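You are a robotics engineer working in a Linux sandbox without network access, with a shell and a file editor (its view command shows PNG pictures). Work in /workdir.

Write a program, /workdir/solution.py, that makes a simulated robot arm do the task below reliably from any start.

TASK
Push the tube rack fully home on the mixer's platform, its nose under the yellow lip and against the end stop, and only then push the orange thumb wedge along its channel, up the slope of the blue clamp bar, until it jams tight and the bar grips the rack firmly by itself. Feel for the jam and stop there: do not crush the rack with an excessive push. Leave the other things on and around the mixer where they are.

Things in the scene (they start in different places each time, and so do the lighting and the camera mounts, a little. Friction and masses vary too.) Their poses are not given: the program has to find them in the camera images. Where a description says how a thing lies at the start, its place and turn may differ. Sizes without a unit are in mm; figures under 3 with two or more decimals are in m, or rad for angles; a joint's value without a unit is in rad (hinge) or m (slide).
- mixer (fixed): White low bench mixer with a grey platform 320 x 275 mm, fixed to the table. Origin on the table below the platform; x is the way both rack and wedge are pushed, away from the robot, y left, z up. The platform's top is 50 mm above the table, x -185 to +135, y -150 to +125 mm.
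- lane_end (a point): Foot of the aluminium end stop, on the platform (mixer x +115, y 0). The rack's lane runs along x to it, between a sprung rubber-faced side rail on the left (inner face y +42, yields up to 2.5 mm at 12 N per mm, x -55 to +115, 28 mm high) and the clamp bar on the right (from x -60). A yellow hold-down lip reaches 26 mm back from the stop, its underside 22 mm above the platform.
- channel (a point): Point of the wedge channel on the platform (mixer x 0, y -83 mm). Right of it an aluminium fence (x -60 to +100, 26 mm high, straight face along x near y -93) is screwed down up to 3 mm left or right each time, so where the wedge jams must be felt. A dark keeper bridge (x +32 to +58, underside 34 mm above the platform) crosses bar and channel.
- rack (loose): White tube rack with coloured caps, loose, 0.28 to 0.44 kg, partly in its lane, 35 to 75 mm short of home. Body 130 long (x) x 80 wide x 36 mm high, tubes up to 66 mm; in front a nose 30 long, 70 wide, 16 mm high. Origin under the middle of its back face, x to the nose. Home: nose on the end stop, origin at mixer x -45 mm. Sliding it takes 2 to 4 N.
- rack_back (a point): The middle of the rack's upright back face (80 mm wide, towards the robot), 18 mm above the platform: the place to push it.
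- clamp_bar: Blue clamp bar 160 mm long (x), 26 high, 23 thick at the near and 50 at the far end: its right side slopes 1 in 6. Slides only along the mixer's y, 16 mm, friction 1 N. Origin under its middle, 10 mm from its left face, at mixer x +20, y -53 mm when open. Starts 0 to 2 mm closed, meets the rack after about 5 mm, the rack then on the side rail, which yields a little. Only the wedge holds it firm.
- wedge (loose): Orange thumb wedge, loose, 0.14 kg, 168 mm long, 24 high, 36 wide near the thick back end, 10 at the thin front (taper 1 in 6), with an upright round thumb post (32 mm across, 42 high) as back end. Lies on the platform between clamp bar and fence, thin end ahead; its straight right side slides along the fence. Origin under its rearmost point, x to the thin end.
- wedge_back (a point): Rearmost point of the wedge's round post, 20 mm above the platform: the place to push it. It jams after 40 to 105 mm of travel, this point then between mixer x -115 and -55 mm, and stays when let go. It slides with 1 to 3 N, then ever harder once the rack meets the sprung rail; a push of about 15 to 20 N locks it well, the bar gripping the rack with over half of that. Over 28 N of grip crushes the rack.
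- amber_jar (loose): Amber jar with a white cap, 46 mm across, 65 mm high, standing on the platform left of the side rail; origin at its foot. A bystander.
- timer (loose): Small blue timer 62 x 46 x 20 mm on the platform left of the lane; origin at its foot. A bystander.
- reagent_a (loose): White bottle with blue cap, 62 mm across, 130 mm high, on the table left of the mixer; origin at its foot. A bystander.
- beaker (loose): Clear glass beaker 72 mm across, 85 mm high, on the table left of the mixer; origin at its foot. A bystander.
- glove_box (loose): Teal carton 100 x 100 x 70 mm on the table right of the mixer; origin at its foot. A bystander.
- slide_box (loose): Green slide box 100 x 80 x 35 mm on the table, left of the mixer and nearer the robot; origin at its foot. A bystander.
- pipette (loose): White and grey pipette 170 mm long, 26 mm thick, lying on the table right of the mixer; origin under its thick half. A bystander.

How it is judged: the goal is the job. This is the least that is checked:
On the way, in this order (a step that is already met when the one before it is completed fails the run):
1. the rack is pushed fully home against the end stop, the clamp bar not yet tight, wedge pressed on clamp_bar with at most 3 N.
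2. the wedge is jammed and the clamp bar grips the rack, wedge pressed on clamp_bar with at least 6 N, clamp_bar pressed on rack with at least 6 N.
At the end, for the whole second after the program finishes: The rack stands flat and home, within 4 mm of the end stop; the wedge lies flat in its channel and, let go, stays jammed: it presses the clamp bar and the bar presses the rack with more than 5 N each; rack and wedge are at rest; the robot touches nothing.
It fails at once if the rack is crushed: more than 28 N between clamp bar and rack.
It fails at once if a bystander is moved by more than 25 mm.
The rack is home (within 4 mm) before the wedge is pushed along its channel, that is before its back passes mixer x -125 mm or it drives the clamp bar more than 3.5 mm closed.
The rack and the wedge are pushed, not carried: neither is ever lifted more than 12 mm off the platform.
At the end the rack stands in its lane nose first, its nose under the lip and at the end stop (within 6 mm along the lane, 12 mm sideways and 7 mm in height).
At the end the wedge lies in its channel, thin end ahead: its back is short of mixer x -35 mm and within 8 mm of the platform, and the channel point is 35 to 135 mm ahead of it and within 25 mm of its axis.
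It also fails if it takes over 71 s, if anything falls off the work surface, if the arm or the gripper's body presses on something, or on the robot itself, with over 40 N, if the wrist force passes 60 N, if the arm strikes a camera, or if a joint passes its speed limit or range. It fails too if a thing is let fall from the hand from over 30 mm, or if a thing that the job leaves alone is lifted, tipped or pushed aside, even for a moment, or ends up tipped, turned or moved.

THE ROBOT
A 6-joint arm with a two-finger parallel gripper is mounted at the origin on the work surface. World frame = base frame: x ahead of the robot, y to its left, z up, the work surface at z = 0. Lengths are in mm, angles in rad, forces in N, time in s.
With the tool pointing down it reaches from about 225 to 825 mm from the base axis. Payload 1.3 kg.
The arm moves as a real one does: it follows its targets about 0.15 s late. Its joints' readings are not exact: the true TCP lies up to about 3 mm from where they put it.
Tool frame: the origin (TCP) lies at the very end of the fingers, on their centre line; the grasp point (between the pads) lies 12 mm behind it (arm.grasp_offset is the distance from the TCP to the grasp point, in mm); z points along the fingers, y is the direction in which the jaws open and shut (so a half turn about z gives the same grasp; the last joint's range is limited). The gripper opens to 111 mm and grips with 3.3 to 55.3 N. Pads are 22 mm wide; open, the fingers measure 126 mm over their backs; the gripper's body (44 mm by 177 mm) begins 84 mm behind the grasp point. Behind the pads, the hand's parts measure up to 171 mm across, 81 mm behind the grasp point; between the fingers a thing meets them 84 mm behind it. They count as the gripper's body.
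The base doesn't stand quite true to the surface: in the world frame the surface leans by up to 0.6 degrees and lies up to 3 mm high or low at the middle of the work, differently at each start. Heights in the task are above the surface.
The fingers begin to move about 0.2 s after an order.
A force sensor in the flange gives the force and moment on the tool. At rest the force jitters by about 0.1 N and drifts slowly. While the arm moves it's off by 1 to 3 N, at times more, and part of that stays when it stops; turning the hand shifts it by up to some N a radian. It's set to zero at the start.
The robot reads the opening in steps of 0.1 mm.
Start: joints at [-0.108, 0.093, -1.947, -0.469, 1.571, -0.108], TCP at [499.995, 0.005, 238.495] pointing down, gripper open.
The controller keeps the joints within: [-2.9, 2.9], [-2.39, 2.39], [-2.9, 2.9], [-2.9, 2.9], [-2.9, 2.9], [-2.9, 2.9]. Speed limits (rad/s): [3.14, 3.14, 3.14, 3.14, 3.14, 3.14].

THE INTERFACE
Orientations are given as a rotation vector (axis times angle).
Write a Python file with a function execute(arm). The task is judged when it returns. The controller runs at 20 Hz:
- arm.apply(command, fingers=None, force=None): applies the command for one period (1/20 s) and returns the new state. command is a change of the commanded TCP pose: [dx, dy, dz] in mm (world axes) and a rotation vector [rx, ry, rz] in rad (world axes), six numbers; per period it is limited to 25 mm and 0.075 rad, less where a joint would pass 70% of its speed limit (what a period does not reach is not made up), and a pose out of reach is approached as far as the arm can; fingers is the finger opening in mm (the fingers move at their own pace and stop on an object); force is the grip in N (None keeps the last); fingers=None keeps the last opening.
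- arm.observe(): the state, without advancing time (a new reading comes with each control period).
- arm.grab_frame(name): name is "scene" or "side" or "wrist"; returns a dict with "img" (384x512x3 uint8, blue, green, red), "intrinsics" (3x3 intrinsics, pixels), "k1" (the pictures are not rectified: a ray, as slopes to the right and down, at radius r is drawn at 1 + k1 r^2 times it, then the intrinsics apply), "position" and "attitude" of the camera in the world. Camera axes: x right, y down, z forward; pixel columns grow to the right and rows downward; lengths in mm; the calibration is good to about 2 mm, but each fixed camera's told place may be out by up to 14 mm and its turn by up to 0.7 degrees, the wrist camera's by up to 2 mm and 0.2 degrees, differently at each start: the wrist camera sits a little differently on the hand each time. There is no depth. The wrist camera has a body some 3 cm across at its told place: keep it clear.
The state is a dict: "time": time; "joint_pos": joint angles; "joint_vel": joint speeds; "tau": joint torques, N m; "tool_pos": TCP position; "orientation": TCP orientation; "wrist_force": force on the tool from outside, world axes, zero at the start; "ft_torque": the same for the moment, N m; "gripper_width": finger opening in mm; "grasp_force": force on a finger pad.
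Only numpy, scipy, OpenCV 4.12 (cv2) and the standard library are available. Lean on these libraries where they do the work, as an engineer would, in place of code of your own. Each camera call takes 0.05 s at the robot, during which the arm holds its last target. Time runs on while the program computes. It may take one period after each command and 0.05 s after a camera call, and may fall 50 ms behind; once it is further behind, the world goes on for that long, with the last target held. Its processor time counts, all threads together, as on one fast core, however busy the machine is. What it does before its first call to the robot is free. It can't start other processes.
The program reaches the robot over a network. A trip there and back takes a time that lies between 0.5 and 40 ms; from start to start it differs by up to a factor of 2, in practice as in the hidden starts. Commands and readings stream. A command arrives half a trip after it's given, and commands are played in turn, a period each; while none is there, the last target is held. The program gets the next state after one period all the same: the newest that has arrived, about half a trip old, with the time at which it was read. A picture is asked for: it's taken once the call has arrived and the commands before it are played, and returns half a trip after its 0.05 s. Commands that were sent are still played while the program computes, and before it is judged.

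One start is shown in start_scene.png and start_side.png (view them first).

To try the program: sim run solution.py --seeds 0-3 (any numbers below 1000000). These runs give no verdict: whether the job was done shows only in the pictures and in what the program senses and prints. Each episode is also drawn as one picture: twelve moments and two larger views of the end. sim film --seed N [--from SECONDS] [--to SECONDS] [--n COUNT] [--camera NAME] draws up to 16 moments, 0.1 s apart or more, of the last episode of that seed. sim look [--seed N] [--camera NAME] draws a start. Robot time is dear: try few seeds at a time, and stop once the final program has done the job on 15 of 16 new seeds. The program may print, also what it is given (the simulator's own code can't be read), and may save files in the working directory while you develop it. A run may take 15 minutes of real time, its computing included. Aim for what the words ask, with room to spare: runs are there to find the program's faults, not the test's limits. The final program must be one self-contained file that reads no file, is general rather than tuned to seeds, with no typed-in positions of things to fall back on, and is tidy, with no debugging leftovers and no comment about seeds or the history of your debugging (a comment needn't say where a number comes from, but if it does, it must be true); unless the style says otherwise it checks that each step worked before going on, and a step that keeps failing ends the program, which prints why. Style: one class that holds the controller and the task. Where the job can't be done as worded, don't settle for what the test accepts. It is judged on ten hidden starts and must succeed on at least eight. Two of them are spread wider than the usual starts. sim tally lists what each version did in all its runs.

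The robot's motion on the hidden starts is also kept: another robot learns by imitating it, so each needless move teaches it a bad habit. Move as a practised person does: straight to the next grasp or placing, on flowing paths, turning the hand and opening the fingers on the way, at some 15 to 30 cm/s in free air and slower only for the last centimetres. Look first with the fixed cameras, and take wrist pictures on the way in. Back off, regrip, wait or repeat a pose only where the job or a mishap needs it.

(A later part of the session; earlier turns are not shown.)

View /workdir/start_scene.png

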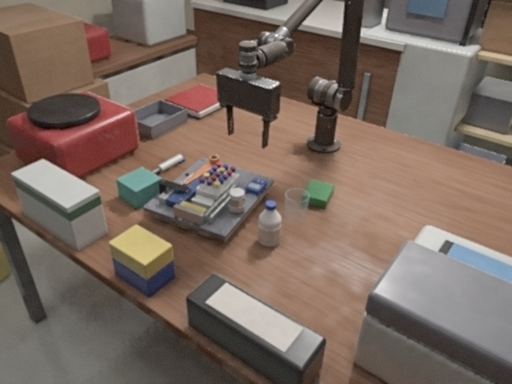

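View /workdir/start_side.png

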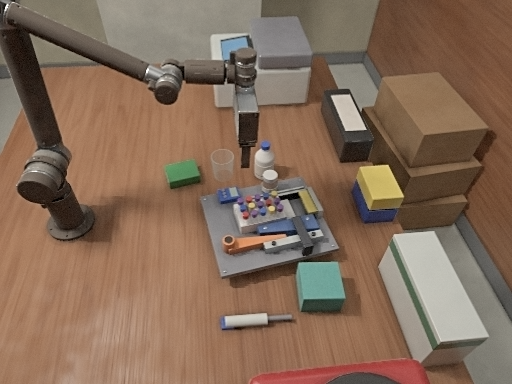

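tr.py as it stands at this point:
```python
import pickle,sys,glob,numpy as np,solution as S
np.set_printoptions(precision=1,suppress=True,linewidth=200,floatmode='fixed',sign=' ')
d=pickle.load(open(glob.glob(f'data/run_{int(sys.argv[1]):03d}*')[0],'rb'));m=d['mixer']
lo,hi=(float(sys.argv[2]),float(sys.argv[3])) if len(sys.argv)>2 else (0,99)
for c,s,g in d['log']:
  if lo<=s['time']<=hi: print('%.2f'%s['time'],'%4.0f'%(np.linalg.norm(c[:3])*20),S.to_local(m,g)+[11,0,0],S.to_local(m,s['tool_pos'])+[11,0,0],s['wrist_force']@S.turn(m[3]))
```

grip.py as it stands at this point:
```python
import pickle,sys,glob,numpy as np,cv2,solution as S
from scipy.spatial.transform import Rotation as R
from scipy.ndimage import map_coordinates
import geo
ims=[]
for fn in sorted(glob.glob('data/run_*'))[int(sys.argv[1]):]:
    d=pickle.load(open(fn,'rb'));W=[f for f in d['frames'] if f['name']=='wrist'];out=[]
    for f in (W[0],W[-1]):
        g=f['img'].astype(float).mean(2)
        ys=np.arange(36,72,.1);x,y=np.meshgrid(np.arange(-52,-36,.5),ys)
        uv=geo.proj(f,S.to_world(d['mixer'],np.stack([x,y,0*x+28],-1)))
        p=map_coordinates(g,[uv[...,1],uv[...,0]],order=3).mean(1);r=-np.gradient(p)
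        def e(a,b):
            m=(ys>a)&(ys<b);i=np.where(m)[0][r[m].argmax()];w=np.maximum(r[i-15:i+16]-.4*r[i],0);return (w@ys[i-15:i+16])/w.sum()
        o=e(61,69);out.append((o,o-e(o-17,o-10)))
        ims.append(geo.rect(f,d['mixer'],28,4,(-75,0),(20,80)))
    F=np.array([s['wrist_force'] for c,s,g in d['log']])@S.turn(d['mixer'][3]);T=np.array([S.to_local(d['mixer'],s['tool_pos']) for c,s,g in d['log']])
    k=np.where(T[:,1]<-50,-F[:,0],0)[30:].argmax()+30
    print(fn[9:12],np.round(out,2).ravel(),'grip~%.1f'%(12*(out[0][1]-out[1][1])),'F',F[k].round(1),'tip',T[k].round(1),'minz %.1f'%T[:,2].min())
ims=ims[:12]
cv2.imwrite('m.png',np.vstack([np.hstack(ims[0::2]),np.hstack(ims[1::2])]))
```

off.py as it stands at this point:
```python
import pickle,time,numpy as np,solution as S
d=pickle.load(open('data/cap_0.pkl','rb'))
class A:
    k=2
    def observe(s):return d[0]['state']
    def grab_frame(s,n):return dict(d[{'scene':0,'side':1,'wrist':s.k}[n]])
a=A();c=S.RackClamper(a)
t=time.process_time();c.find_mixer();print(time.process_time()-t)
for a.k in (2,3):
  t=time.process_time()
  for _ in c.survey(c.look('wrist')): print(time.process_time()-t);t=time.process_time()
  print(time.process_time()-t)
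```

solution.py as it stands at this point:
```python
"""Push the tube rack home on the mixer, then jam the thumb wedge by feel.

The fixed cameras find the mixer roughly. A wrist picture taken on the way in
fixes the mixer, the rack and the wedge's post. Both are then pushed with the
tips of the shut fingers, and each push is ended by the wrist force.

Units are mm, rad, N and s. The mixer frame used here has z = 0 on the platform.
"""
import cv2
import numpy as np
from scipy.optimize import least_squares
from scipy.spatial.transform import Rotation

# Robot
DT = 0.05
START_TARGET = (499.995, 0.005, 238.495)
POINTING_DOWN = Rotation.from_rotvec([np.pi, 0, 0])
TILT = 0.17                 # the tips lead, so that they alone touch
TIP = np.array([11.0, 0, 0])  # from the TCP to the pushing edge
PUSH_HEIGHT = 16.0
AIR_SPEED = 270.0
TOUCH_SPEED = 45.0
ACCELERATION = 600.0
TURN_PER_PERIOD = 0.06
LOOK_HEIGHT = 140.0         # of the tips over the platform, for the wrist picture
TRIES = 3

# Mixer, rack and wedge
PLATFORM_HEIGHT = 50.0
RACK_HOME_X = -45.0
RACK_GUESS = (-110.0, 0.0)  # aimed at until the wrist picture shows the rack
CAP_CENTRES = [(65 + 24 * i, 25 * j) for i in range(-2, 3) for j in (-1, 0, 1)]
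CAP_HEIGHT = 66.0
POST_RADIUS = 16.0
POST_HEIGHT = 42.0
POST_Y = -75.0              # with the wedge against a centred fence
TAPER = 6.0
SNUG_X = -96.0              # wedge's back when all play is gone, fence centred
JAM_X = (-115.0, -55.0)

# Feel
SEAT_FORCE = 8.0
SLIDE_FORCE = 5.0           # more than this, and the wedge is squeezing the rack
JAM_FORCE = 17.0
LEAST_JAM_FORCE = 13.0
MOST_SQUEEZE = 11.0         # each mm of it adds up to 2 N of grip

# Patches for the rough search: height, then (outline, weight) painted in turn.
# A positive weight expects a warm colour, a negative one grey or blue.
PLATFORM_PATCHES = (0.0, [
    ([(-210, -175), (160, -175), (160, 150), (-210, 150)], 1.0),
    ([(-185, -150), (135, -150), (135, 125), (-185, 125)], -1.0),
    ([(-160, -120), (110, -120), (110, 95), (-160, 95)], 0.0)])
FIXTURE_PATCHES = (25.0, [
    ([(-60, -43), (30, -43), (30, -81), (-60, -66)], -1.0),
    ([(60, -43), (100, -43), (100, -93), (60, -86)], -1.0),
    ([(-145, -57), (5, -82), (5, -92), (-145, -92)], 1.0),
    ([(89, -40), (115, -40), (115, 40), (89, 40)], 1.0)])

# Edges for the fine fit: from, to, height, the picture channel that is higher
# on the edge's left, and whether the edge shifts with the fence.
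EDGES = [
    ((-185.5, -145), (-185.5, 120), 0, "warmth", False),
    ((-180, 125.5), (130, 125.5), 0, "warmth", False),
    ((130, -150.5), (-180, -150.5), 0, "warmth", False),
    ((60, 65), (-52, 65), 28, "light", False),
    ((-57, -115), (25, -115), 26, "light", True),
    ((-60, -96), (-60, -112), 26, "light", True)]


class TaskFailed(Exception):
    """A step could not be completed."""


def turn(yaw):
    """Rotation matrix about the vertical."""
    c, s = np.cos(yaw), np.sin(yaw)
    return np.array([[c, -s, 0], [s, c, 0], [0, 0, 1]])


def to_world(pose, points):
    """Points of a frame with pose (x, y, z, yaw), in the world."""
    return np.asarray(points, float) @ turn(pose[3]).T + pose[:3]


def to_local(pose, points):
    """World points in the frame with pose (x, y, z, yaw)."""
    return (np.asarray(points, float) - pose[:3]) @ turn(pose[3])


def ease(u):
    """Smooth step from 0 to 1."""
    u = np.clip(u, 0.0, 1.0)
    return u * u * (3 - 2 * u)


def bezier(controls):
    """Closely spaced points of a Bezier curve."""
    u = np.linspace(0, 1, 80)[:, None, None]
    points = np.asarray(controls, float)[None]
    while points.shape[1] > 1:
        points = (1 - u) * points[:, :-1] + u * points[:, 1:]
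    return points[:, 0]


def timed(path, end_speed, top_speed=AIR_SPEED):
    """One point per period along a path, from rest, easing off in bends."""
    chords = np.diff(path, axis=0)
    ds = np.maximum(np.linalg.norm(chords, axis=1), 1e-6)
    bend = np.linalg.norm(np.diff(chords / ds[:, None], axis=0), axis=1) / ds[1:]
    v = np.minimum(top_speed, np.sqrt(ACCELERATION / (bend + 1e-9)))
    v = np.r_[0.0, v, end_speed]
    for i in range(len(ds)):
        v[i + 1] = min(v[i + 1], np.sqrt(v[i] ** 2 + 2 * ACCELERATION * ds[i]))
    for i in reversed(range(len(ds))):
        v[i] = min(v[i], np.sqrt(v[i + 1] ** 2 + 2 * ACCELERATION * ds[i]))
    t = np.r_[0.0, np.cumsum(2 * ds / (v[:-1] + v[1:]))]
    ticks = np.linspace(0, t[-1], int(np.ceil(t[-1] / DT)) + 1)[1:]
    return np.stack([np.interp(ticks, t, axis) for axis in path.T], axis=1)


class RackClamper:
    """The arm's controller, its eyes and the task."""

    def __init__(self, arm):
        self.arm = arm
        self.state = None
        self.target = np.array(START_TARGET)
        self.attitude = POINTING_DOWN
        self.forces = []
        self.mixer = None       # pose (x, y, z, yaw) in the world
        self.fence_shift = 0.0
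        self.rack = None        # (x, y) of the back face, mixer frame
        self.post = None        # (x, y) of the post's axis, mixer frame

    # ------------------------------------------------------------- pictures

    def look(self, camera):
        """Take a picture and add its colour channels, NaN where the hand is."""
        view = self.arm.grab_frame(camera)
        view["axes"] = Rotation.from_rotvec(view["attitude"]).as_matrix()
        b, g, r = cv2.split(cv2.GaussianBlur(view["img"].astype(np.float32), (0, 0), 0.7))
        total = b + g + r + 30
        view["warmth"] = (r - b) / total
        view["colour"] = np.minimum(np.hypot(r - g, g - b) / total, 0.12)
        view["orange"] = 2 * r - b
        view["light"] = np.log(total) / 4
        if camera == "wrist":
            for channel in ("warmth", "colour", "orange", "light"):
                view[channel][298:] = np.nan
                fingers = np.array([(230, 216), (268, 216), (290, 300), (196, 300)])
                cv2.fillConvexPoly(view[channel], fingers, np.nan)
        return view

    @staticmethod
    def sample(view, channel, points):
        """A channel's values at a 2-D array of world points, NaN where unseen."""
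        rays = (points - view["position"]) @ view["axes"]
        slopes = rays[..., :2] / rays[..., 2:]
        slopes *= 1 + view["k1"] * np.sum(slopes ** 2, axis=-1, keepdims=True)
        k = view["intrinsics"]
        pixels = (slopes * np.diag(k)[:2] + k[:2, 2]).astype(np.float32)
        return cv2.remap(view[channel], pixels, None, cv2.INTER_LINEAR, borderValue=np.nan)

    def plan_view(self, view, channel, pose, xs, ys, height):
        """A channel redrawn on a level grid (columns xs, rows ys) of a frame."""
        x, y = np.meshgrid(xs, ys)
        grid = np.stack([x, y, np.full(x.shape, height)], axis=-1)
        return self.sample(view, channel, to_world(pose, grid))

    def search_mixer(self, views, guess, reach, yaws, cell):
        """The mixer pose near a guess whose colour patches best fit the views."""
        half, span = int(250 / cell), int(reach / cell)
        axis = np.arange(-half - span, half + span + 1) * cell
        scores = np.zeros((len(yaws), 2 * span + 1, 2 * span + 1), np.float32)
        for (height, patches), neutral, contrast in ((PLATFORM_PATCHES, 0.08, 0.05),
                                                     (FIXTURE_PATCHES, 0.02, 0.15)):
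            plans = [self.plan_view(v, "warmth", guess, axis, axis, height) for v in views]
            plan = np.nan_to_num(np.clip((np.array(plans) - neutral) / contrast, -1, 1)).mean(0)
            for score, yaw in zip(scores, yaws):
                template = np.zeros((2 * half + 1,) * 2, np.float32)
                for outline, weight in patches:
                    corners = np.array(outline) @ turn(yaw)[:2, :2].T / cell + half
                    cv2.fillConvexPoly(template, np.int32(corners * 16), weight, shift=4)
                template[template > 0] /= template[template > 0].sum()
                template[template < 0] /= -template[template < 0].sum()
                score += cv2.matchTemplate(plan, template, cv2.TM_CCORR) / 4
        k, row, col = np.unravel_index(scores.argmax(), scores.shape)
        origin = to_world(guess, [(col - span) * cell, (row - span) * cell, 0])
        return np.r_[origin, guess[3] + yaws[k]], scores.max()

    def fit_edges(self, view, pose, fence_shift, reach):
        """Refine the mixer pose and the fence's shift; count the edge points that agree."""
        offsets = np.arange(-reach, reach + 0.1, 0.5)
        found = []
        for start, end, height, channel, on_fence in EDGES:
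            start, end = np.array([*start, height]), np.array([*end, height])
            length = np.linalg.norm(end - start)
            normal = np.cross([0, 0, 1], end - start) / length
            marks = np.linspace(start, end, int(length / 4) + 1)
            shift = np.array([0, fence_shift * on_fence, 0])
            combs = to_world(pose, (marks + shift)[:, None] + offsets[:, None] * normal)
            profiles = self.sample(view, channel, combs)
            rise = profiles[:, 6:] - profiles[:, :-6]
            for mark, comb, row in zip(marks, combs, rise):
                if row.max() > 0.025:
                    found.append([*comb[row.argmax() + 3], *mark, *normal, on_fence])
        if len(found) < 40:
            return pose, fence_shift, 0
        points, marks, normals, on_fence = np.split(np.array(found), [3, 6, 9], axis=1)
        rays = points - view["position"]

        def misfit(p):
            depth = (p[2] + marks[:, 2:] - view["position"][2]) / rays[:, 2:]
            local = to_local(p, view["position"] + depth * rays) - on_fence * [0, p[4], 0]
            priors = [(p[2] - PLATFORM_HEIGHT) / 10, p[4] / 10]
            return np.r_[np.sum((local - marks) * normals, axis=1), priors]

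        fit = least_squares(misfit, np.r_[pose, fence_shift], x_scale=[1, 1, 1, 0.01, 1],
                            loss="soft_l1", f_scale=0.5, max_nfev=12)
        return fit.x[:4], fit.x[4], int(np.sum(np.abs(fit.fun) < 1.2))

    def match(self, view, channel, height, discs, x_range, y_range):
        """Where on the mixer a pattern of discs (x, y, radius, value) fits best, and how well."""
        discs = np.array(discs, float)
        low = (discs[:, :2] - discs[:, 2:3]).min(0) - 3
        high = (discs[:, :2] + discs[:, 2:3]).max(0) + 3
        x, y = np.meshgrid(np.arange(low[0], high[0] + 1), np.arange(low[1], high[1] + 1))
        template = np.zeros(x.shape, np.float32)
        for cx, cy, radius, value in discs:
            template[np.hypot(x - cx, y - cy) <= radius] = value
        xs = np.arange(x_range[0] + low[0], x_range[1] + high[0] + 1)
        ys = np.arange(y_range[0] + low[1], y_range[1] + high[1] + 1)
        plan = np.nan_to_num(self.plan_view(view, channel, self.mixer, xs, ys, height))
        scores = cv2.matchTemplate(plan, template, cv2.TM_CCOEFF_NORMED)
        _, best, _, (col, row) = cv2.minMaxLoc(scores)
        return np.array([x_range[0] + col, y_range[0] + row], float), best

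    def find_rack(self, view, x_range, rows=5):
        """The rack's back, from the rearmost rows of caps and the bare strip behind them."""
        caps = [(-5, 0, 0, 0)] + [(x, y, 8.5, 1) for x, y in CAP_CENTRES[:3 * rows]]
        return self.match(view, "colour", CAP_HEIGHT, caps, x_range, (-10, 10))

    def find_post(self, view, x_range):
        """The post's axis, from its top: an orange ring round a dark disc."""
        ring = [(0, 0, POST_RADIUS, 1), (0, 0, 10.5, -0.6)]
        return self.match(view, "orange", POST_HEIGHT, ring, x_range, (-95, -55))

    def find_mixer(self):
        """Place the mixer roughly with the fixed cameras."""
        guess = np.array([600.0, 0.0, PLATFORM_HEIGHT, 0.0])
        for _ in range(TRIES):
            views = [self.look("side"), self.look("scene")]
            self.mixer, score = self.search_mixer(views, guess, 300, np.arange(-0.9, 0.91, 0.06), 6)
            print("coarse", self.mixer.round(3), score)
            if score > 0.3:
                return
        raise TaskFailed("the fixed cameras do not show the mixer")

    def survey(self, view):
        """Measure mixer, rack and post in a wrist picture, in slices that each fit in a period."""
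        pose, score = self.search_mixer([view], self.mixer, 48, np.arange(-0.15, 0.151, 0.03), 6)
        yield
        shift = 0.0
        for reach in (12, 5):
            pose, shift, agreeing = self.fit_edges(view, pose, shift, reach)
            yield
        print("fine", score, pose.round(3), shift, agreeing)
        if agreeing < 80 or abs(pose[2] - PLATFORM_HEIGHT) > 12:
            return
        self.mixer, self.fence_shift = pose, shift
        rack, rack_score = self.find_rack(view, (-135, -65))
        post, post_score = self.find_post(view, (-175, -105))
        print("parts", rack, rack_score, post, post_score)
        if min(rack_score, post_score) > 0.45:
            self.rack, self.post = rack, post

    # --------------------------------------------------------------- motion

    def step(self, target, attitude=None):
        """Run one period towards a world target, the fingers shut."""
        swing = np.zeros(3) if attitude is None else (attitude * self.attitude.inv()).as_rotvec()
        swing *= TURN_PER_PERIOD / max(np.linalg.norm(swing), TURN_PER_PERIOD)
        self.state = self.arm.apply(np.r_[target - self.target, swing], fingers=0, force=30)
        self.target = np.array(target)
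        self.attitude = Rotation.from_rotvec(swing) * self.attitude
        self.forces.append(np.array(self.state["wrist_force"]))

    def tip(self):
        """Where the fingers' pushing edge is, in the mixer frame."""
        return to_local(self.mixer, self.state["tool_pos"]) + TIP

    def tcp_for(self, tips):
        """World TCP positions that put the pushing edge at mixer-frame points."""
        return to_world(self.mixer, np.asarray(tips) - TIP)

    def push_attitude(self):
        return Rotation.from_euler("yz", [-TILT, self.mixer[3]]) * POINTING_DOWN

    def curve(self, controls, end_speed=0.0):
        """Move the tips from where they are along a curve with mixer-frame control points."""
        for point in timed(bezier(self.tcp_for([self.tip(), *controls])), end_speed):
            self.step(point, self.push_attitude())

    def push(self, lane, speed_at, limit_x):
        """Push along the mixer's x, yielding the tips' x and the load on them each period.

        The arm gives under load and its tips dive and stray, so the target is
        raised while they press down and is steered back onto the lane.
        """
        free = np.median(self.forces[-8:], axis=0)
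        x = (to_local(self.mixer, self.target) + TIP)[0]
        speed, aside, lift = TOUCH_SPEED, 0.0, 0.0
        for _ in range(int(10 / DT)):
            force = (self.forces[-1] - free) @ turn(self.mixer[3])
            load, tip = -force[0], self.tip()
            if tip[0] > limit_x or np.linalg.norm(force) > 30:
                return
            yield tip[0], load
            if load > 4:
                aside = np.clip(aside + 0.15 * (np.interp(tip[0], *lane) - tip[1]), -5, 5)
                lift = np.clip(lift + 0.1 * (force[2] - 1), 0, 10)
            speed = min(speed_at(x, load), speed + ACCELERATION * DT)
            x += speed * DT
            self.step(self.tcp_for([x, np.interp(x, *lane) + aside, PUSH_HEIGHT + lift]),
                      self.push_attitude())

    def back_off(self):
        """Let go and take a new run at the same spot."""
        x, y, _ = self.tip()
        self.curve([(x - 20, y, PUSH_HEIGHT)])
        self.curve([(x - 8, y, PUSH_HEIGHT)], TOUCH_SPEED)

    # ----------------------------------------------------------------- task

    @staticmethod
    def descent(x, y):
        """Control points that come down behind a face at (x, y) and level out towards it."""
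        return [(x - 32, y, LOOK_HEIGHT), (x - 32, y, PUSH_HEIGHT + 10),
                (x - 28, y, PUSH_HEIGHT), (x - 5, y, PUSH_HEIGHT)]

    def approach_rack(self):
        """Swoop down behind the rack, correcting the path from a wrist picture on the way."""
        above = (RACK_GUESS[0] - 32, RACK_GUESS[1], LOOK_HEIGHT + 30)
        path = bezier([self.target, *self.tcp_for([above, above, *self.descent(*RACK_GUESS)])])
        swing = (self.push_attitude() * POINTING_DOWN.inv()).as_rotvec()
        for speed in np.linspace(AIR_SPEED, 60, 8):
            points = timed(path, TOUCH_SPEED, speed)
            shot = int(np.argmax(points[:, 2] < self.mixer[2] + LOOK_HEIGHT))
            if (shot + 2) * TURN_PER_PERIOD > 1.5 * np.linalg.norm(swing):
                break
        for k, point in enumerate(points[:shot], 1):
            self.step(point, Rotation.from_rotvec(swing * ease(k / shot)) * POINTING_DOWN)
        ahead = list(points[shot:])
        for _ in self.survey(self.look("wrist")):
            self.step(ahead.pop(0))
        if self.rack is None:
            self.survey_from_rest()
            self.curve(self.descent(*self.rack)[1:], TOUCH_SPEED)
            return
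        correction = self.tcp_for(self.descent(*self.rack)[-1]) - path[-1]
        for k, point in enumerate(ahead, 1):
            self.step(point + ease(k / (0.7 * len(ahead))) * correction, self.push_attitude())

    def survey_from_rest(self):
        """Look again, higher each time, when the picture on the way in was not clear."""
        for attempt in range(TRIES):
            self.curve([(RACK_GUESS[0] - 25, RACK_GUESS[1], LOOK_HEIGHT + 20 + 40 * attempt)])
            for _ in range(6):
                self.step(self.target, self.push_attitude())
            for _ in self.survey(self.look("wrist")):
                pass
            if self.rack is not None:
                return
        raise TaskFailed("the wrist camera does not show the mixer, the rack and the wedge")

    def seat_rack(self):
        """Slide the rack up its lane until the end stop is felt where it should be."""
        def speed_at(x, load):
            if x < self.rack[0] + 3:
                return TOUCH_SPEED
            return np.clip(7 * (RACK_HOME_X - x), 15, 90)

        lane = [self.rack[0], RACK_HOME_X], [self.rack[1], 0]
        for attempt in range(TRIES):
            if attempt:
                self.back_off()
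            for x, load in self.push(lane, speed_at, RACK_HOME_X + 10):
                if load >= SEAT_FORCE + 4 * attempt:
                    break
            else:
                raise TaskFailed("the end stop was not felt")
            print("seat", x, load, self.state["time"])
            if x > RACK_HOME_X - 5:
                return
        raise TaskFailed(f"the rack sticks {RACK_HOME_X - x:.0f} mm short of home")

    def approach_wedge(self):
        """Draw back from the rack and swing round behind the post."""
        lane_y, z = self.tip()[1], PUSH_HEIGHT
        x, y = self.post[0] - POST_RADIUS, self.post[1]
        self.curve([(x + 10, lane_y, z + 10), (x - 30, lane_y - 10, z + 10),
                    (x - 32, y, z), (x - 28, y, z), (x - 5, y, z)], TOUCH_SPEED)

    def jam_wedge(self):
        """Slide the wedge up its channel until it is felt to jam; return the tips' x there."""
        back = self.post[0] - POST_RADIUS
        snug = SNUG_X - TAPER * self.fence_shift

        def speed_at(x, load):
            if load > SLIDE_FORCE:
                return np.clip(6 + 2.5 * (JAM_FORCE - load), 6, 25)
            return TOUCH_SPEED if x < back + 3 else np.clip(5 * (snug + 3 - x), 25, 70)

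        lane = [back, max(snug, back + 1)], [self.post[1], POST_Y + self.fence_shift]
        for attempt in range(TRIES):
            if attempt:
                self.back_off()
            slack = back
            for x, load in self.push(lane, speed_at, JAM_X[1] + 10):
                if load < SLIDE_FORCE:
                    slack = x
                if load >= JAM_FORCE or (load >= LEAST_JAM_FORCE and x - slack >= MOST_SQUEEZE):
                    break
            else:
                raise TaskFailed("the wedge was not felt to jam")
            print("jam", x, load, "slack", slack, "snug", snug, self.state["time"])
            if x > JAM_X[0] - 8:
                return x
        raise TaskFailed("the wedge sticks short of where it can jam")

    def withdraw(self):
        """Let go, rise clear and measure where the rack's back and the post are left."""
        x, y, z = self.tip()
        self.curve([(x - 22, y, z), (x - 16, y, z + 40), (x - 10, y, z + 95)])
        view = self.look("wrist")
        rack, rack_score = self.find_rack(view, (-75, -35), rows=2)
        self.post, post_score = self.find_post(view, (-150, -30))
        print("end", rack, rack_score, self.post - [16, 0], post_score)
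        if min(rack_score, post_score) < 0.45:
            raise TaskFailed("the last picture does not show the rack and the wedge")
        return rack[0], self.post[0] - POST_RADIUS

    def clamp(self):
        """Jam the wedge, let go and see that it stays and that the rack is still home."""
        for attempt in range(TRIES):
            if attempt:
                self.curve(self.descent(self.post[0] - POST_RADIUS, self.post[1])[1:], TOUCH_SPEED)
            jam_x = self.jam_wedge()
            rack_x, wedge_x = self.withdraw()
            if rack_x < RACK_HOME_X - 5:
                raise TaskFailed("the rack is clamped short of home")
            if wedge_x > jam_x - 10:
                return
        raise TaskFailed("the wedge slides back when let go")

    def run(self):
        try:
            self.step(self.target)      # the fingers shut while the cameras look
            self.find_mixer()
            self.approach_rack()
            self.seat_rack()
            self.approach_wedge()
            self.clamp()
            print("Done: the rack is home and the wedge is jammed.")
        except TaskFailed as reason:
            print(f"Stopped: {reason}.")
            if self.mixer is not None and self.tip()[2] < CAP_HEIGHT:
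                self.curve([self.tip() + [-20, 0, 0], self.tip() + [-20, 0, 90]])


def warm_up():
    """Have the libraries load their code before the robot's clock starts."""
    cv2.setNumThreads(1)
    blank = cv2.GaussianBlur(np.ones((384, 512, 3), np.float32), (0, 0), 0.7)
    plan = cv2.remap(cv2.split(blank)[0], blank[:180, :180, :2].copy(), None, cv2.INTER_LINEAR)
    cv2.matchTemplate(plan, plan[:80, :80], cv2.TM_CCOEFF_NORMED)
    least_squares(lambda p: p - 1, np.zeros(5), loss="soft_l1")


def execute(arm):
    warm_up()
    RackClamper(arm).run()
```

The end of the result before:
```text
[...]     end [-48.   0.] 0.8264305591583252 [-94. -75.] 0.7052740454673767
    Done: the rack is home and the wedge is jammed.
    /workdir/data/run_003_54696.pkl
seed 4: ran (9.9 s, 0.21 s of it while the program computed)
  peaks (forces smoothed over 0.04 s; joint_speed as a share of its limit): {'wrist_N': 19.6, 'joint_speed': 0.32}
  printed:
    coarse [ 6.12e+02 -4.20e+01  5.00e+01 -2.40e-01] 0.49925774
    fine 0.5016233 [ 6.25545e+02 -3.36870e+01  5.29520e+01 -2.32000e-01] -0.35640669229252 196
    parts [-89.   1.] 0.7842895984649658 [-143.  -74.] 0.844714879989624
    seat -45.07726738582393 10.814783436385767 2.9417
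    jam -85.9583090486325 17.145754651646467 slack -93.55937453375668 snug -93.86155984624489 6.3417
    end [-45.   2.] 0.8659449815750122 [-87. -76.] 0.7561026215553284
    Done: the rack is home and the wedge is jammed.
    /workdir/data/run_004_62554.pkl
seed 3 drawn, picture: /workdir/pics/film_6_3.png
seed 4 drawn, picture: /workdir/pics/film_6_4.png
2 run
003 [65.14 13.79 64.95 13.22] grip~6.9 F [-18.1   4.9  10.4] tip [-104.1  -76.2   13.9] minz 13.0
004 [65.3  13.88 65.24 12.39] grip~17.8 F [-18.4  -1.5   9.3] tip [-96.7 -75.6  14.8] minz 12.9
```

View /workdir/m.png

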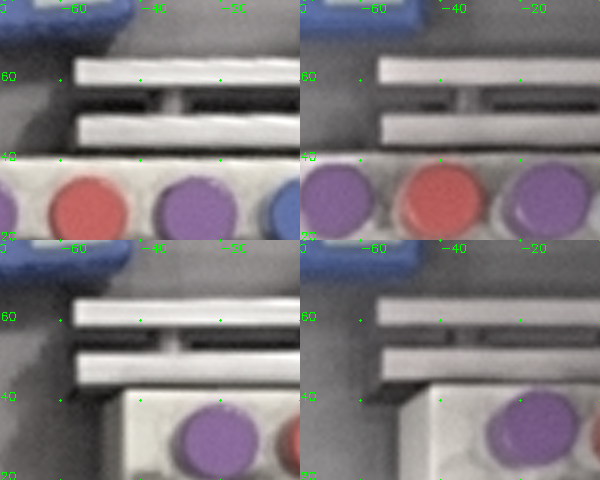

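```bash
cd /workdir; python3 tr.py 3 5.9 7; python3 tr.py 4 5.3 6.6; python3 - <<'E'
s=open('solution.py').read()
s=s.replace('''JAM_FORCE = 17.0
LEAST_JAM_FORCE = 13.0
MOST_SQUEEZE = 11.0         # each mm of it adds up to 2 N of grip
''','''# The force that counts as jammed falls with the wedge's travel since the squeeze
# began: each mm adds about 2 N of grip, so a slippery wedge needs less push.
SQUEEZE_TRAVEL = (5.5, 7.0, 9.0)
JAM_FORCE = (20.0, 15.0, 10.0)
DIVE_PER_N = 0.5            # how far a load on the tips would drive them down
''')
s=s.replace("np.clip(6 + 2.5 * (JAM_FORCE - load), 6, 25)","np.clip(2 * (JAM_FORCE[0] + 2 - load), 8, 20)")
s=s.replace("np.clip(5 * (snug + 3 - x), 25, 70)","np.clip(5 * (snug + 3 - x), 22, 70)")
s=s.replace("if load >= JAM_FORCE or (load >= LEAST_JAM_FORCE and x - slack >= MOST_SQUEEZE):","if load >= np.interp(x - slack, SQUEEZE_TRAVEL, JAM_FORCE):")
s=s.replace("lift = np.clip(lift + 0.1 * (force[2] - 1), 0, 10)","lift = np.clip(lift + 0.08 * (force[2] - 0.15 * load), -4, 8)")
s=s.replace('''            self.step(self.tcp_for([x, np.interp(x, *lane) + aside, PUSH_HEIGHT + lift]),
                      self.push_attitude())''','''            z = PUSH_HEIGHT + lift + DIVE_PER_N * max(load - 3, 0)
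            self.step(self.tcp_for([x, np.interp(x, *lane) + aside, z]), self.push_attitude())''')
open('solution.py','w').write(s)
E
sh mkdev2.sh; sim run dev.py --seeds 3-4; python3 grip.py 5;python3 tr.py 5 5.4 7; python3 tr.py 6 5.1 6.8
```

```text
5.91   70 [-105.0  -75.1   16.0] [-117.3  -74.7   15.7] [-3.7  0.7 -0.3]
5.96   70 [-101.5  -75.2   16.0] [-114.1  -74.8   15.5] [-2.3 -0.1  0.0]
6.01   57 [-98.7 -75.3  16.0] [-110.4  -74.8   15.6] [-3.0  0.6 -0.6]
6.06   43 [-96.5 -75.4  16.0] [-106.8  -74.8   15.6] [-3.1  0.2  0.6]
6.11   32 [-94.9 -75.4  16.0] [-103.5  -74.9   15.6] [-2.3  0.5  0.4]
6.16   25 [-93.7 -75.5  16.0] [-100.6  -74.9   15.7] [-2.2  0.0 -0.0]
6.21   25 [-92.4 -75.5  16.0] [-98.3 -74.9  15.7] [-2.5 -0.2  0.2]
6.26   25 [-91.2 -75.5  16.0] [-96.9 -75.2  15.5] [-4.2  1.5  1.1]
6.31   25 [-89.9 -75.5  16.0] [-96.8 -75.6  14.9] [-7.8  2.1  3.3]
6.36   26 [-88.7 -75.4  16.3] [-96.2 -75.8  14.6] [-9.3  2.5  4.2]
6.41   27 [-87.4 -75.4  16.8] [-95.7 -75.9  14.3] [-10.2   3.2   5.2]
6.46   27 [-86.2 -75.3  17.3] [-95.3 -76.1  14.0] [-11.6   2.8   5.9]
6.51   24 [-85.2 -75.2  17.9] [-94.8 -76.1  14.0] [-13.5   3.4   7.7]
6.56   23 [-84.3 -75.1  18.7] [-94.3 -76.1  14.0] [-14.9   3.8   8.0]
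6.61   21 [-83.7 -75.0  19.5] [-93.9 -76.1  14.0] [-15.8   4.4   8.7]
6.66   21 [-83.2 -74.9  20.4] [-93.6 -76.1  14.0] [-17.1   5.0   9.6]
6.71   21 [-82.8 -74.8  21.4] [-93.3 -76.1  14.0] [-17.8   4.6   9.9]
6.76  270 [-94.0 -76.1  14.0] [-93.1 -76.2  13.9] [-18.1   4.9  10.4]
6.81   41 [-96.1 -76.1  14.2] [-93.0 -76.2  13.9] [-17.2   4.2   9.8]
6.86   69 [-99.3 -76.1  15.3] [-93.1 -76.2  13.9] [-13.8   3.7   5.4]
6.91   80 [-102.6  -76.1   17.7] [-93.3 -76.2  14.0] [-5.8  0.6 -0.7]
6.96   94 [-105.2  -76.1   21.5] [-93.6 -76.0  14.4] [-1.8  0.1 -1.6]
5.34   33 [-95.8 -75.3  16.0] [-104.7  -75.8   15.5] [-3.0  0.1 -0.3]
5.39   25 [-94.5 -75.3  16.0] [-101.9  -75.8   15.5] [-3.3  0.5 -0.2]
5.44   25 [-93.3 -75.4  16.0] [-99.5 -75.8  15.5] [-2.9  0.7 -0.6]
5.49   25 [-92.0 -75.4  16.0] [-97.6 -75.8  15.5] [-1.9  0.6 -0.7]
5.54   25 [-90.8 -75.4  16.0] [-95.9 -75.8  15.5] [-2.4  0.1 -1.3]
5.59   25 [-89.5 -75.4  16.0] [-94.5 -75.8  15.5] [-2.5  0.8 -0.6]
5.64   25 [-88.3 -75.4  16.0] [-93.6 -75.8  15.3] [-5.0  0.9  0.9]
5.69   25 [-87.0 -75.3  16.1] [-92.6 -75.8  15.3] [-6.3  0.1  2.1]
5.74   25 [-85.8 -75.2  16.3] [-91.7 -75.8  15.2] [-7.9 -0.0  3.8]
5.79   26 [-84.5 -75.2  16.7] [-90.9 -75.8  15.1] [-9.9  0.1  4.5]
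5.84   27 [-83.3 -75.1  17.2] [-90.1 -75.8  15.0] [-11.1   0.1   5.5]
5.89   25 [-82.1 -75.0  17.8] [-89.4 -75.8  15.0] [-12.5  -0.4   5.8]
5.94   23 [-81.2 -75.0  18.4] [-88.7 -75.8  15.0] [-13.8  -0.2   6.9]
5.99   21 [-80.4 -74.9  19.1] [-88.2 -75.8  15.0] [-14.4  -0.6   7.0]
6.04   20 [-79.7 -74.8  19.8] [-87.7 -75.8  15.0] [-14.8  -0.2   6.6]
6.09   19 [-79.0 -74.8  20.5] [-87.3 -75.8  15.0] [-15.4  -0.4   6.8]
6.14   18 [-78.4 -74.7  21.1] [-86.9 -75.8  15.0] [-16.1  -0.8   6.6]
6.19   17 [-77.9 -74.6  21.8] [-86.6 -75.8  15.0] [-17.1  -1.0   7.5]
6.24   17 [-77.5 -74.6  22.6] [-86.4 -75.6  14.8] [-16.9  -0.7   7.5]
6.29   17 [-77.1 -74.5  23.4] [-86.2 -75.6  14.8] [-17.6  -1.0   8.2]
6.34   18 [-76.8 -74.5  24.2] [-86.0 -75.6  14.8] [-17.9  -1.4   8.5]
6.39  273 [-86.7 -75.6  14.8] [-85.7 -75.6  14.8] [-18.4  -1.5   9.3]
6.44   41 [-88.7 -75.6  15.0] [-85.7 -75.6  14.8] [-17.7  -1.4   9.0]
6.49   69 [-92.0 -75.6  16.1] [-85.7 -75.6  14.9] [-13.1  -1.2   4.4]
6.54   80 [-95.2 -75.6  18.5] [-86.0 -75.6  15.1] [-4.9 -1.2 -1.9]
6.59   94 [-97.9 -75.6  22.3] [-86.3 -74.4  16.0] [-2.4  0.2 -0.9]
seed 3: ran (10.59 s)
  peaks (forces smoothed over 0.04 s; joint_speed as a share of its limit): {'wrist_N': 19.08, 'joint_speed': 0.35}
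  printed:
    coarse [ 558. -132.   50.   -0.] 0.48512313
    fine 0.4963585 [ 5.46942e+02 -1.28928e+02  5.05170e+01  4.90000e-02] -0.486995772450011 208
    parts [-98.   0.] 0.8783444166183472 [-149.  -73.] 0.6725492477416992
    seat -45.832269285580956 10.362825342333668 3.175
    jam -91.0290341114621 19.13364771223917 slack -96.90349170857542 snug -93.07802536529994 7.075
    end [-48.   0.] 0.8264753222465515 [-92. -75.] 0.7074771523475647
    Done: the rack is home and the wedge is jammed.
    /workdir/data/run_006_54694.pkl
seed 4: ran (9.69 s)
  peaks (forces smoothed over 0.04 s; joint_speed as a share of its limit): {'wrist_N': 15.39, 'joint_speed': 0.32}
  printed:
    coarse [ 6.12e+02 -4.20e+01  5.00e+01 -2.40e-01] 0.49895933
    fine 0.492544 [ 6.25426e+02 -3.36970e+01  5.28990e+01 -2.32000e-01] -0.329583238515877 191
    parts [-89.   1.] 0.7872604727745056 [-143.  -74.] 0.8477818369865417
    seat -45.15382082302708 8.219134722861376 2.6833
    jam -86.49064613932372 15.001158263999331 slack -93.78948627651535 snug -94.02250056890473 6.1333
    end [-45.   2.] 0.8671776652336121 [-87. -76.] 0.7564589381217957
    Done: the rack is home and the wedge is jammed.
    /workdir/data/run_005_62542.pkl
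seed 3 drawn, picture: /workdir/pics/film_8_3.png
seed 4 drawn, picture: /workdir/pics/film_8_4.png
2 run
005 [65.41 13.9  65.36 12.47] grip~17.1 F [-15.8  -0.9   2.6] tip [-97.1 -75.5  15.3] minz 13.0
006 [65.17 13.81 65.05 12.51] grip~15.5 F [-19.9   1.5   2.1] tip [-101.9  -75.9   14.6] minz 13.4
5.43   25 [-88.1 -75.3  16.6] [-93.0 -75.7  15.4] [-6.4  1.1  1.7]
5.48   27 [-87.1 -75.2  17.5] [-92.1 -75.7  15.3] [-7.0  0.4  2.7]
5.53   22 [-86.1 -75.2  18.0] [-91.5 -75.8  15.3] [-8.0 -0.0  2.9]
5.58   24 [-85.1 -75.1  18.7] [-91.0 -75.8  15.3] [-8.7  0.6  3.5]
5.63   23 [-84.1 -75.0  19.3] [-90.5 -75.8  15.3] [-9.5  0.2  3.2]
5.68   23 [-83.1 -75.0  19.9] [-90.1 -75.8  15.4] [-10.5   0.2   3.3]
5.73   24 [-82.1 -74.9  20.6] [-89.6 -75.8  15.4] [-10.9  -0.4   3.4]
5.78   21 [-81.1 -74.8  20.9] [-89.2 -75.7  15.3] [-11.8  -0.1   3.1]
5.83   24 [-80.1 -74.8  21.6] [-88.9 -75.7  15.3] [-12.1  -0.5   3.3]
5.88   21 [-79.1 -74.7  21.9] [-88.4 -75.7  15.3] [-13.2  -0.5   3.3]
5.93   23 [-78.1 -74.7  22.6] [-88.0 -75.7  15.3] [-13.9  -0.6   3.4]
5.98   21 [-77.2 -74.6  23.1] [-87.6 -75.6  15.3] [-14.1  -0.6   3.3]
6.03   18 [-76.4 -74.6  23.4] [-87.2 -75.6  15.3] [-14.2  -0.6   2.8]
6.08   17 [-75.5 -74.6  23.5] [-86.8 -75.6  15.3] [-15.0  -0.7   2.8]
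6.13   19 [-74.7 -74.5  24.0] [-86.5 -75.5  15.3] [-15.7  -0.3   2.4]
6.18  306 [-87.2 -75.5  15.3] [-86.1 -75.5  15.3] [-15.8  -0.9   2.6]
6.23   41 [-89.3 -75.5  15.5] [-86.0 -75.5  15.3] [-15.3  -1.0   2.3]
6.28   69 [-92.5 -75.5  16.6] [-85.9 -75.5  15.3] [-12.9  -1.5   1.3]
6.33   80 [-95.8 -75.5  19.0] [-86.2 -75.4  15.5] [-5.4 -1.5 -2.7]
6.38   94 [-98.4 -75.5  22.8] [-86.3 -74.2  16.7] [-1.6 -0.2 -0.7]
6.43  120 [-100.4  -75.5   28.5] [-88.0 -72.8  17.0] [ 0.0  0.3 -1.7]
6.48  148 [-101.6  -75.5   35.7] [-91.9 -71.9  17.7] [-1.0  0.8 -2.3]
6.53  176 [-102.0  -75.5   44.5] [-94.4 -72.1  21.7] [-0.0  1.2 -1.9]
6.58  203 [-101.8  -75.5   54.7] [-96.3 -72.5  27.2] [-1.1  1.1 -1.5]
6.63  226 [-101.1  -75.5   66.0] [-98.0 -73.0  33.7] [-0.1  0.5 -1.4]
6.68  209 [-100.2  -75.5   76.4] [-100.4  -73.6   40.8] [-1.0  0.7 -1.0]
6.73  181 [-99.2 -75.5  85.4] [-102.5  -73.3   48.4] [-1.4  2.4 -1.8]
6.78  153 [-98.4 -75.5  93.0] [-102.2  -73.3   58.1] [-1.2  1.0 -2.1]
6.83  125 [-97.7 -75.5  99.2] [-101.0  -73.5   68.3] [-0.2  1.4 -0.9]
6.88   98 [-97.2 -75.5 104.0] [-100.1  -73.5   77.4] [-0.0  1.7 -0.7]
6.93   68 [-96.8 -75.5 107.4] [-99.4 -73.6  85.2] [ 0.3  2.2 -0.0]
6.98   33 [-96.6 -75.5 109.1] [-98.8 -73.6  91.9] [ 0.8  1.2 -0.6]
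5.12   70 [-129.5  -74.2   16.0] [-141.4  -73.9   15.9] [-0.8 -0.2 -0.6]
5.17   70 [-126.0  -74.3   16.0] [-137.9  -74.0   15.9] [-1.4 -0.4 -1.2]
5.22   70 [-122.5  -74.5   16.0] [-134.4  -74.1   15.9] [-1.5 -0.6 -0.8]
5.28   70 [-119.0  -74.6   16.0] [-130.8  -74.2   15.9] [-1.3  0.2 -1.0]
5.33   70 [-115.5  -74.7   16.0] [-127.3  -74.3   15.9] [-0.9 -0.5 -0.4]
5.38   70 [-112.0  -74.8   16.0] [-123.8  -74.4   15.9] [-1.1 -0.4 -0.8]
5.42   70 [-108.5  -75.0   16.0] [-120.3  -74.5   15.9] [-1.4  0.2 -0.4]
5.47   70 [-105.0  -75.1   16.0] [-117.3  -74.7   15.7] [-3.0  0.4 -0.3]
5.53   70 [-101.5  -75.2   16.0] [-114.1  -74.8   15.5] [-2.3  0.3 -0.4]
5.58   57 [-98.6 -75.3  16.0] [-110.4  -74.8   15.6] [-2.0  0.2 -0.0]
5.62   43 [-96.5 -75.4  16.0] [-106.8  -74.9   15.6] [-2.2  0.2 -0.2]
5.67   32 [-94.9 -75.4  16.0] [-103.5  -74.9   15.7] [-1.8  0.1  0.5]
5.72   24 [-93.7 -75.5  16.0] [-100.6  -74.9   15.7] [-2.0  0.0  0.8]
5.78   22 [-92.6 -75.5  16.0] [-98.2 -74.9  15.7] [-1.6  0.2 -0.3]
5.83   22 [-91.5 -75.5  16.0] [-96.9 -75.2  15.5] [-4.0  1.3  0.7]
5.88   23 [-90.4 -75.5  16.2] [-96.9 -75.6  14.9] [-7.7  2.4  2.3]
5.92   45 [-89.4 -75.4  18.3] [-96.3 -75.8  14.6] [-9.7  2.5  3.8]
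5.97   33 [-88.4 -75.4  19.6] [-95.8 -75.8  14.5] [-9.9  2.6  4.7]
6.03   22 [-87.4 -75.3  20.0] [-95.5 -75.9  14.5] [-11.7   3.0   5.9]
6.08   33 [-86.4 -75.2  21.3] [-95.2 -75.9  14.4] [-12.3   3.0   6.6]
6.12   25 [-85.4 -75.2  22.0] [-94.9 -76.0  14.3] [-12.8   3.1   6.4]
6.17   24 [-84.4 -75.1  22.7] [-94.5 -76.0  14.2] [-14.3   3.5   8.3]
6.22   31 [-83.6 -75.0  24.0] [-94.3 -76.1  14.1] [-15.1   3.3   8.0]
6.28   24 [-82.9 -74.9  25.0] [-94.0 -76.1  14.1] [-14.9   2.9   7.0]
6.33   17 [-82.1 -74.8  25.3] [-93.9 -76.0  14.2] [-14.4   2.6   5.6]
6.38   16 [-81.3 -74.7  25.4] [-93.7 -76.0  14.3] [-14.1   2.2   3.4]
6.42   17 [-80.5 -74.7  25.4] [-93.5 -76.0  14.3] [-14.1   1.6   3.2]
6.47   17 [-79.6 -74.6  25.6] [-93.3 -76.0  14.4] [-15.1   1.6   3.5]
6.53   20 [-78.9 -74.5  26.3] [-93.0 -76.0  14.4] [-15.8   2.2   3.8]
6.58   17 [-78.2 -74.4  26.8] [-92.8 -76.0  14.4] [-16.2   2.4   4.1]
6.62   15 [-77.6 -74.4  27.2] [-92.5 -76.0  14.4] [-17.0   2.7   4.4]
6.67   16 [-77.1 -74.3  27.8] [-92.3 -76.0  14.4] [-17.7   2.5   5.1]
6.72   16 [-76.6 -74.2  28.4] [-92.1 -76.0  14.4] [-17.3   2.4   3.7]
6.78   11 [-76.1 -74.1  28.4] [-91.9 -76.0  14.5] [-17.4   2.1   3.1]
```

```bash
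cd /workdir; python3 - <<'E'
s=open('solution.py').read()
a=s.index("# Feel");b=s.index("# Patches")
s=s[:a]+'''# Feel
SEAT_FORCE = 8.0
HOME_TOLERANCE = 7.0        # allows for the errors of the camera and the joints
DIVE_PER_N = 0.5            # how far a load on the tips would drive them down
# The wedge's forces are counted over what it takes to slide it. The force that
# counts as jammed falls with the travel since the squeeze began: each mm adds
# about 2 N of grip, so a slippery wedge must be given less push.
SQUEEZE_FORCE = 3.0
SQUEEZE_TRAVEL = (5.5, 7.0, 9.0)
JAM_FORCE = (18.0, 13.5, 8.5)

'''+s[b:]
s=s.replace('''            if load > SLIDE_FORCE:
                return np.clip(2 * (JAM_FORCE[0] + 2 - load), 8, 20)''','''            if load - sliding > SQUEEZE_FORCE and x > snug - 10:
                return np.clip(2 * (JAM_FORCE[0] + 3 + sliding - load), 8, 20)
            if load - sliding > 2 * SQUEEZE_FORCE:
                return 15''')
s=s.replace('''            slack = back
''','''            slack, sliding = back, 1.5
''')
s=s.replace('''                if load < SLIDE_FORCE:
                    slack = x
                if load >= np.interp''','''                if back < x < snug - 10:
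                    sliding = np.clip(sliding + 0.2 * (load - sliding), -3, 6)
                if load - sliding < SQUEEZE_FORCE:
                    slack = x
                if load - sliding >= np.interp''')
s=s.replace('"slack", slack,','"sliding", sliding, "slack", slack,')
s=s.replace("RACK_HOME_X - 5","RACK_HOME_X - HOME_TOLERANCE")
s=s.replace("def survey(self, view):","def survey(self, view, breadth=1):")
s=s.replace("pose, score = self.search_mixer([view], self.mixer, 48, np.arange(-0.15, 0.151, 0.03), 6)","""yaws = 0.03 * np.arange(-5 * breadth, 5 * breadth + 1)
        pose, score = self.search_mixer([view], self.mixer, 48 * breadth, yaws, 6)""")
s=s.replace('''            for _ in self.survey(self.look("wrist")):
                pass''','''            for _ in self.survey(self.look("wrist"), breadth=3):
                pass''')
s=s.replace('''Look again, higher each time,''','''Look again, from higher and searching wider,''')
open('solution.py','w').write(s)
E
cat > looks.py <<'E'
import subprocess,pickle,cv2,numpy as np,solution as S,geo
d=pickle.load(open('data/cap_0.pkl','rb'));T=[]
for seed in range(100,130):
    F={}
    for k,n in enumerate(('scene','side')):
        p=subprocess.run(['sim','look','--seed',str(seed),'--camera',n],capture_output=True,text=True).stdout.split()[-1]
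        F[n]=dict(d[k],img=cv2.imread(p))
    class A:
        def grab_frame(s,n):return dict(F[n])
    c=S.RackClamper(A())
    try:c.find_mixer()
    except Exception as e:print(e)
    im=F['side']['img'].copy()
    cv2.polylines(im,[np.int32(geo.proj(F['side'],S.to_world(c.mixer,[(-185,-150,0),(135,-150,0),(135,125,0),(-185,125,0)])))],True,(0,255,0))
    T.append(im[90:330,130:410])
cv2.imwrite('m.png',np.vstack([np.hstack(T[i:i+6]) for i in range(0,30,6)]))
E
python3 -c "import numpy;numpy.set_printoptions(suppress=True);exec(open('looks.py').read())"
```

View /workdir/m.png

```text
coarse [600.    90.    50.    -0.24] 0.45278192
coarse [ 534. -120.   50.   -0.] 0.4232303
coarse [618.    72.    50.    -0.18] 0.46968755
coarse [576.   -90.    50.     0.18] 0.4250729
coarse [594.    78.    50.    -0.18] 0.45189044
coarse [594.   132.    50.     0.06] 0.40810552
coarse [636. -48.  50.  -0.] 0.57574725
coarse [642.   -66.    50.     0.12] 0.40941253
coarse [600.   -42.    50.    -0.06] 0.47802615
coarse [606.   126.    50.    -0.18] 0.3866402
coarse [624. -78.  50.  -0.] 0.57895535
coarse [ 564.   -144.     50.      0.12] 0.47781587
coarse [582.  126.   50.   -0.3] 0.53361464
coarse [ 558.  -150.    50.    -0.3] 0.47795254
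coarse [ 636.   -114.     50.      0.12] 0.35279915
coarse [588.    90.    50.     0.12] 0.43129814
coarse [576.   114.    50.     0.18] 0.52109575
coarse [618.   -48.    50.    -0.06] 0.40755197
coarse [624.    72.    50.    -0.18] 0.3772028
coarse [654.    30.    50.    -0.18] 0.4180264
coarse [ 630.   -114.     50.      0.12] 0.52153075
coarse [ 588.   -108.     50.      0.06] 0.46575236
coarse [648.   -42.    50.    -0.12] 0.4265985
coarse [ 564.   -144.     50.     -0.18] 0.50580037
coarse [630.     0.    50.     0.18] 0.40148705
coarse [636.   -36.    50.    -0.18] 0.4732292
coarse [558.   186.    50.     0.18] 0.3456021
coarse [552.  -36.   50.    0.3] 0.37960804
coarse [ 588.   -108.     50.     -0.12] 0.46357936
coarse [552.   -96.    50.     0.18] 0.3908108
```

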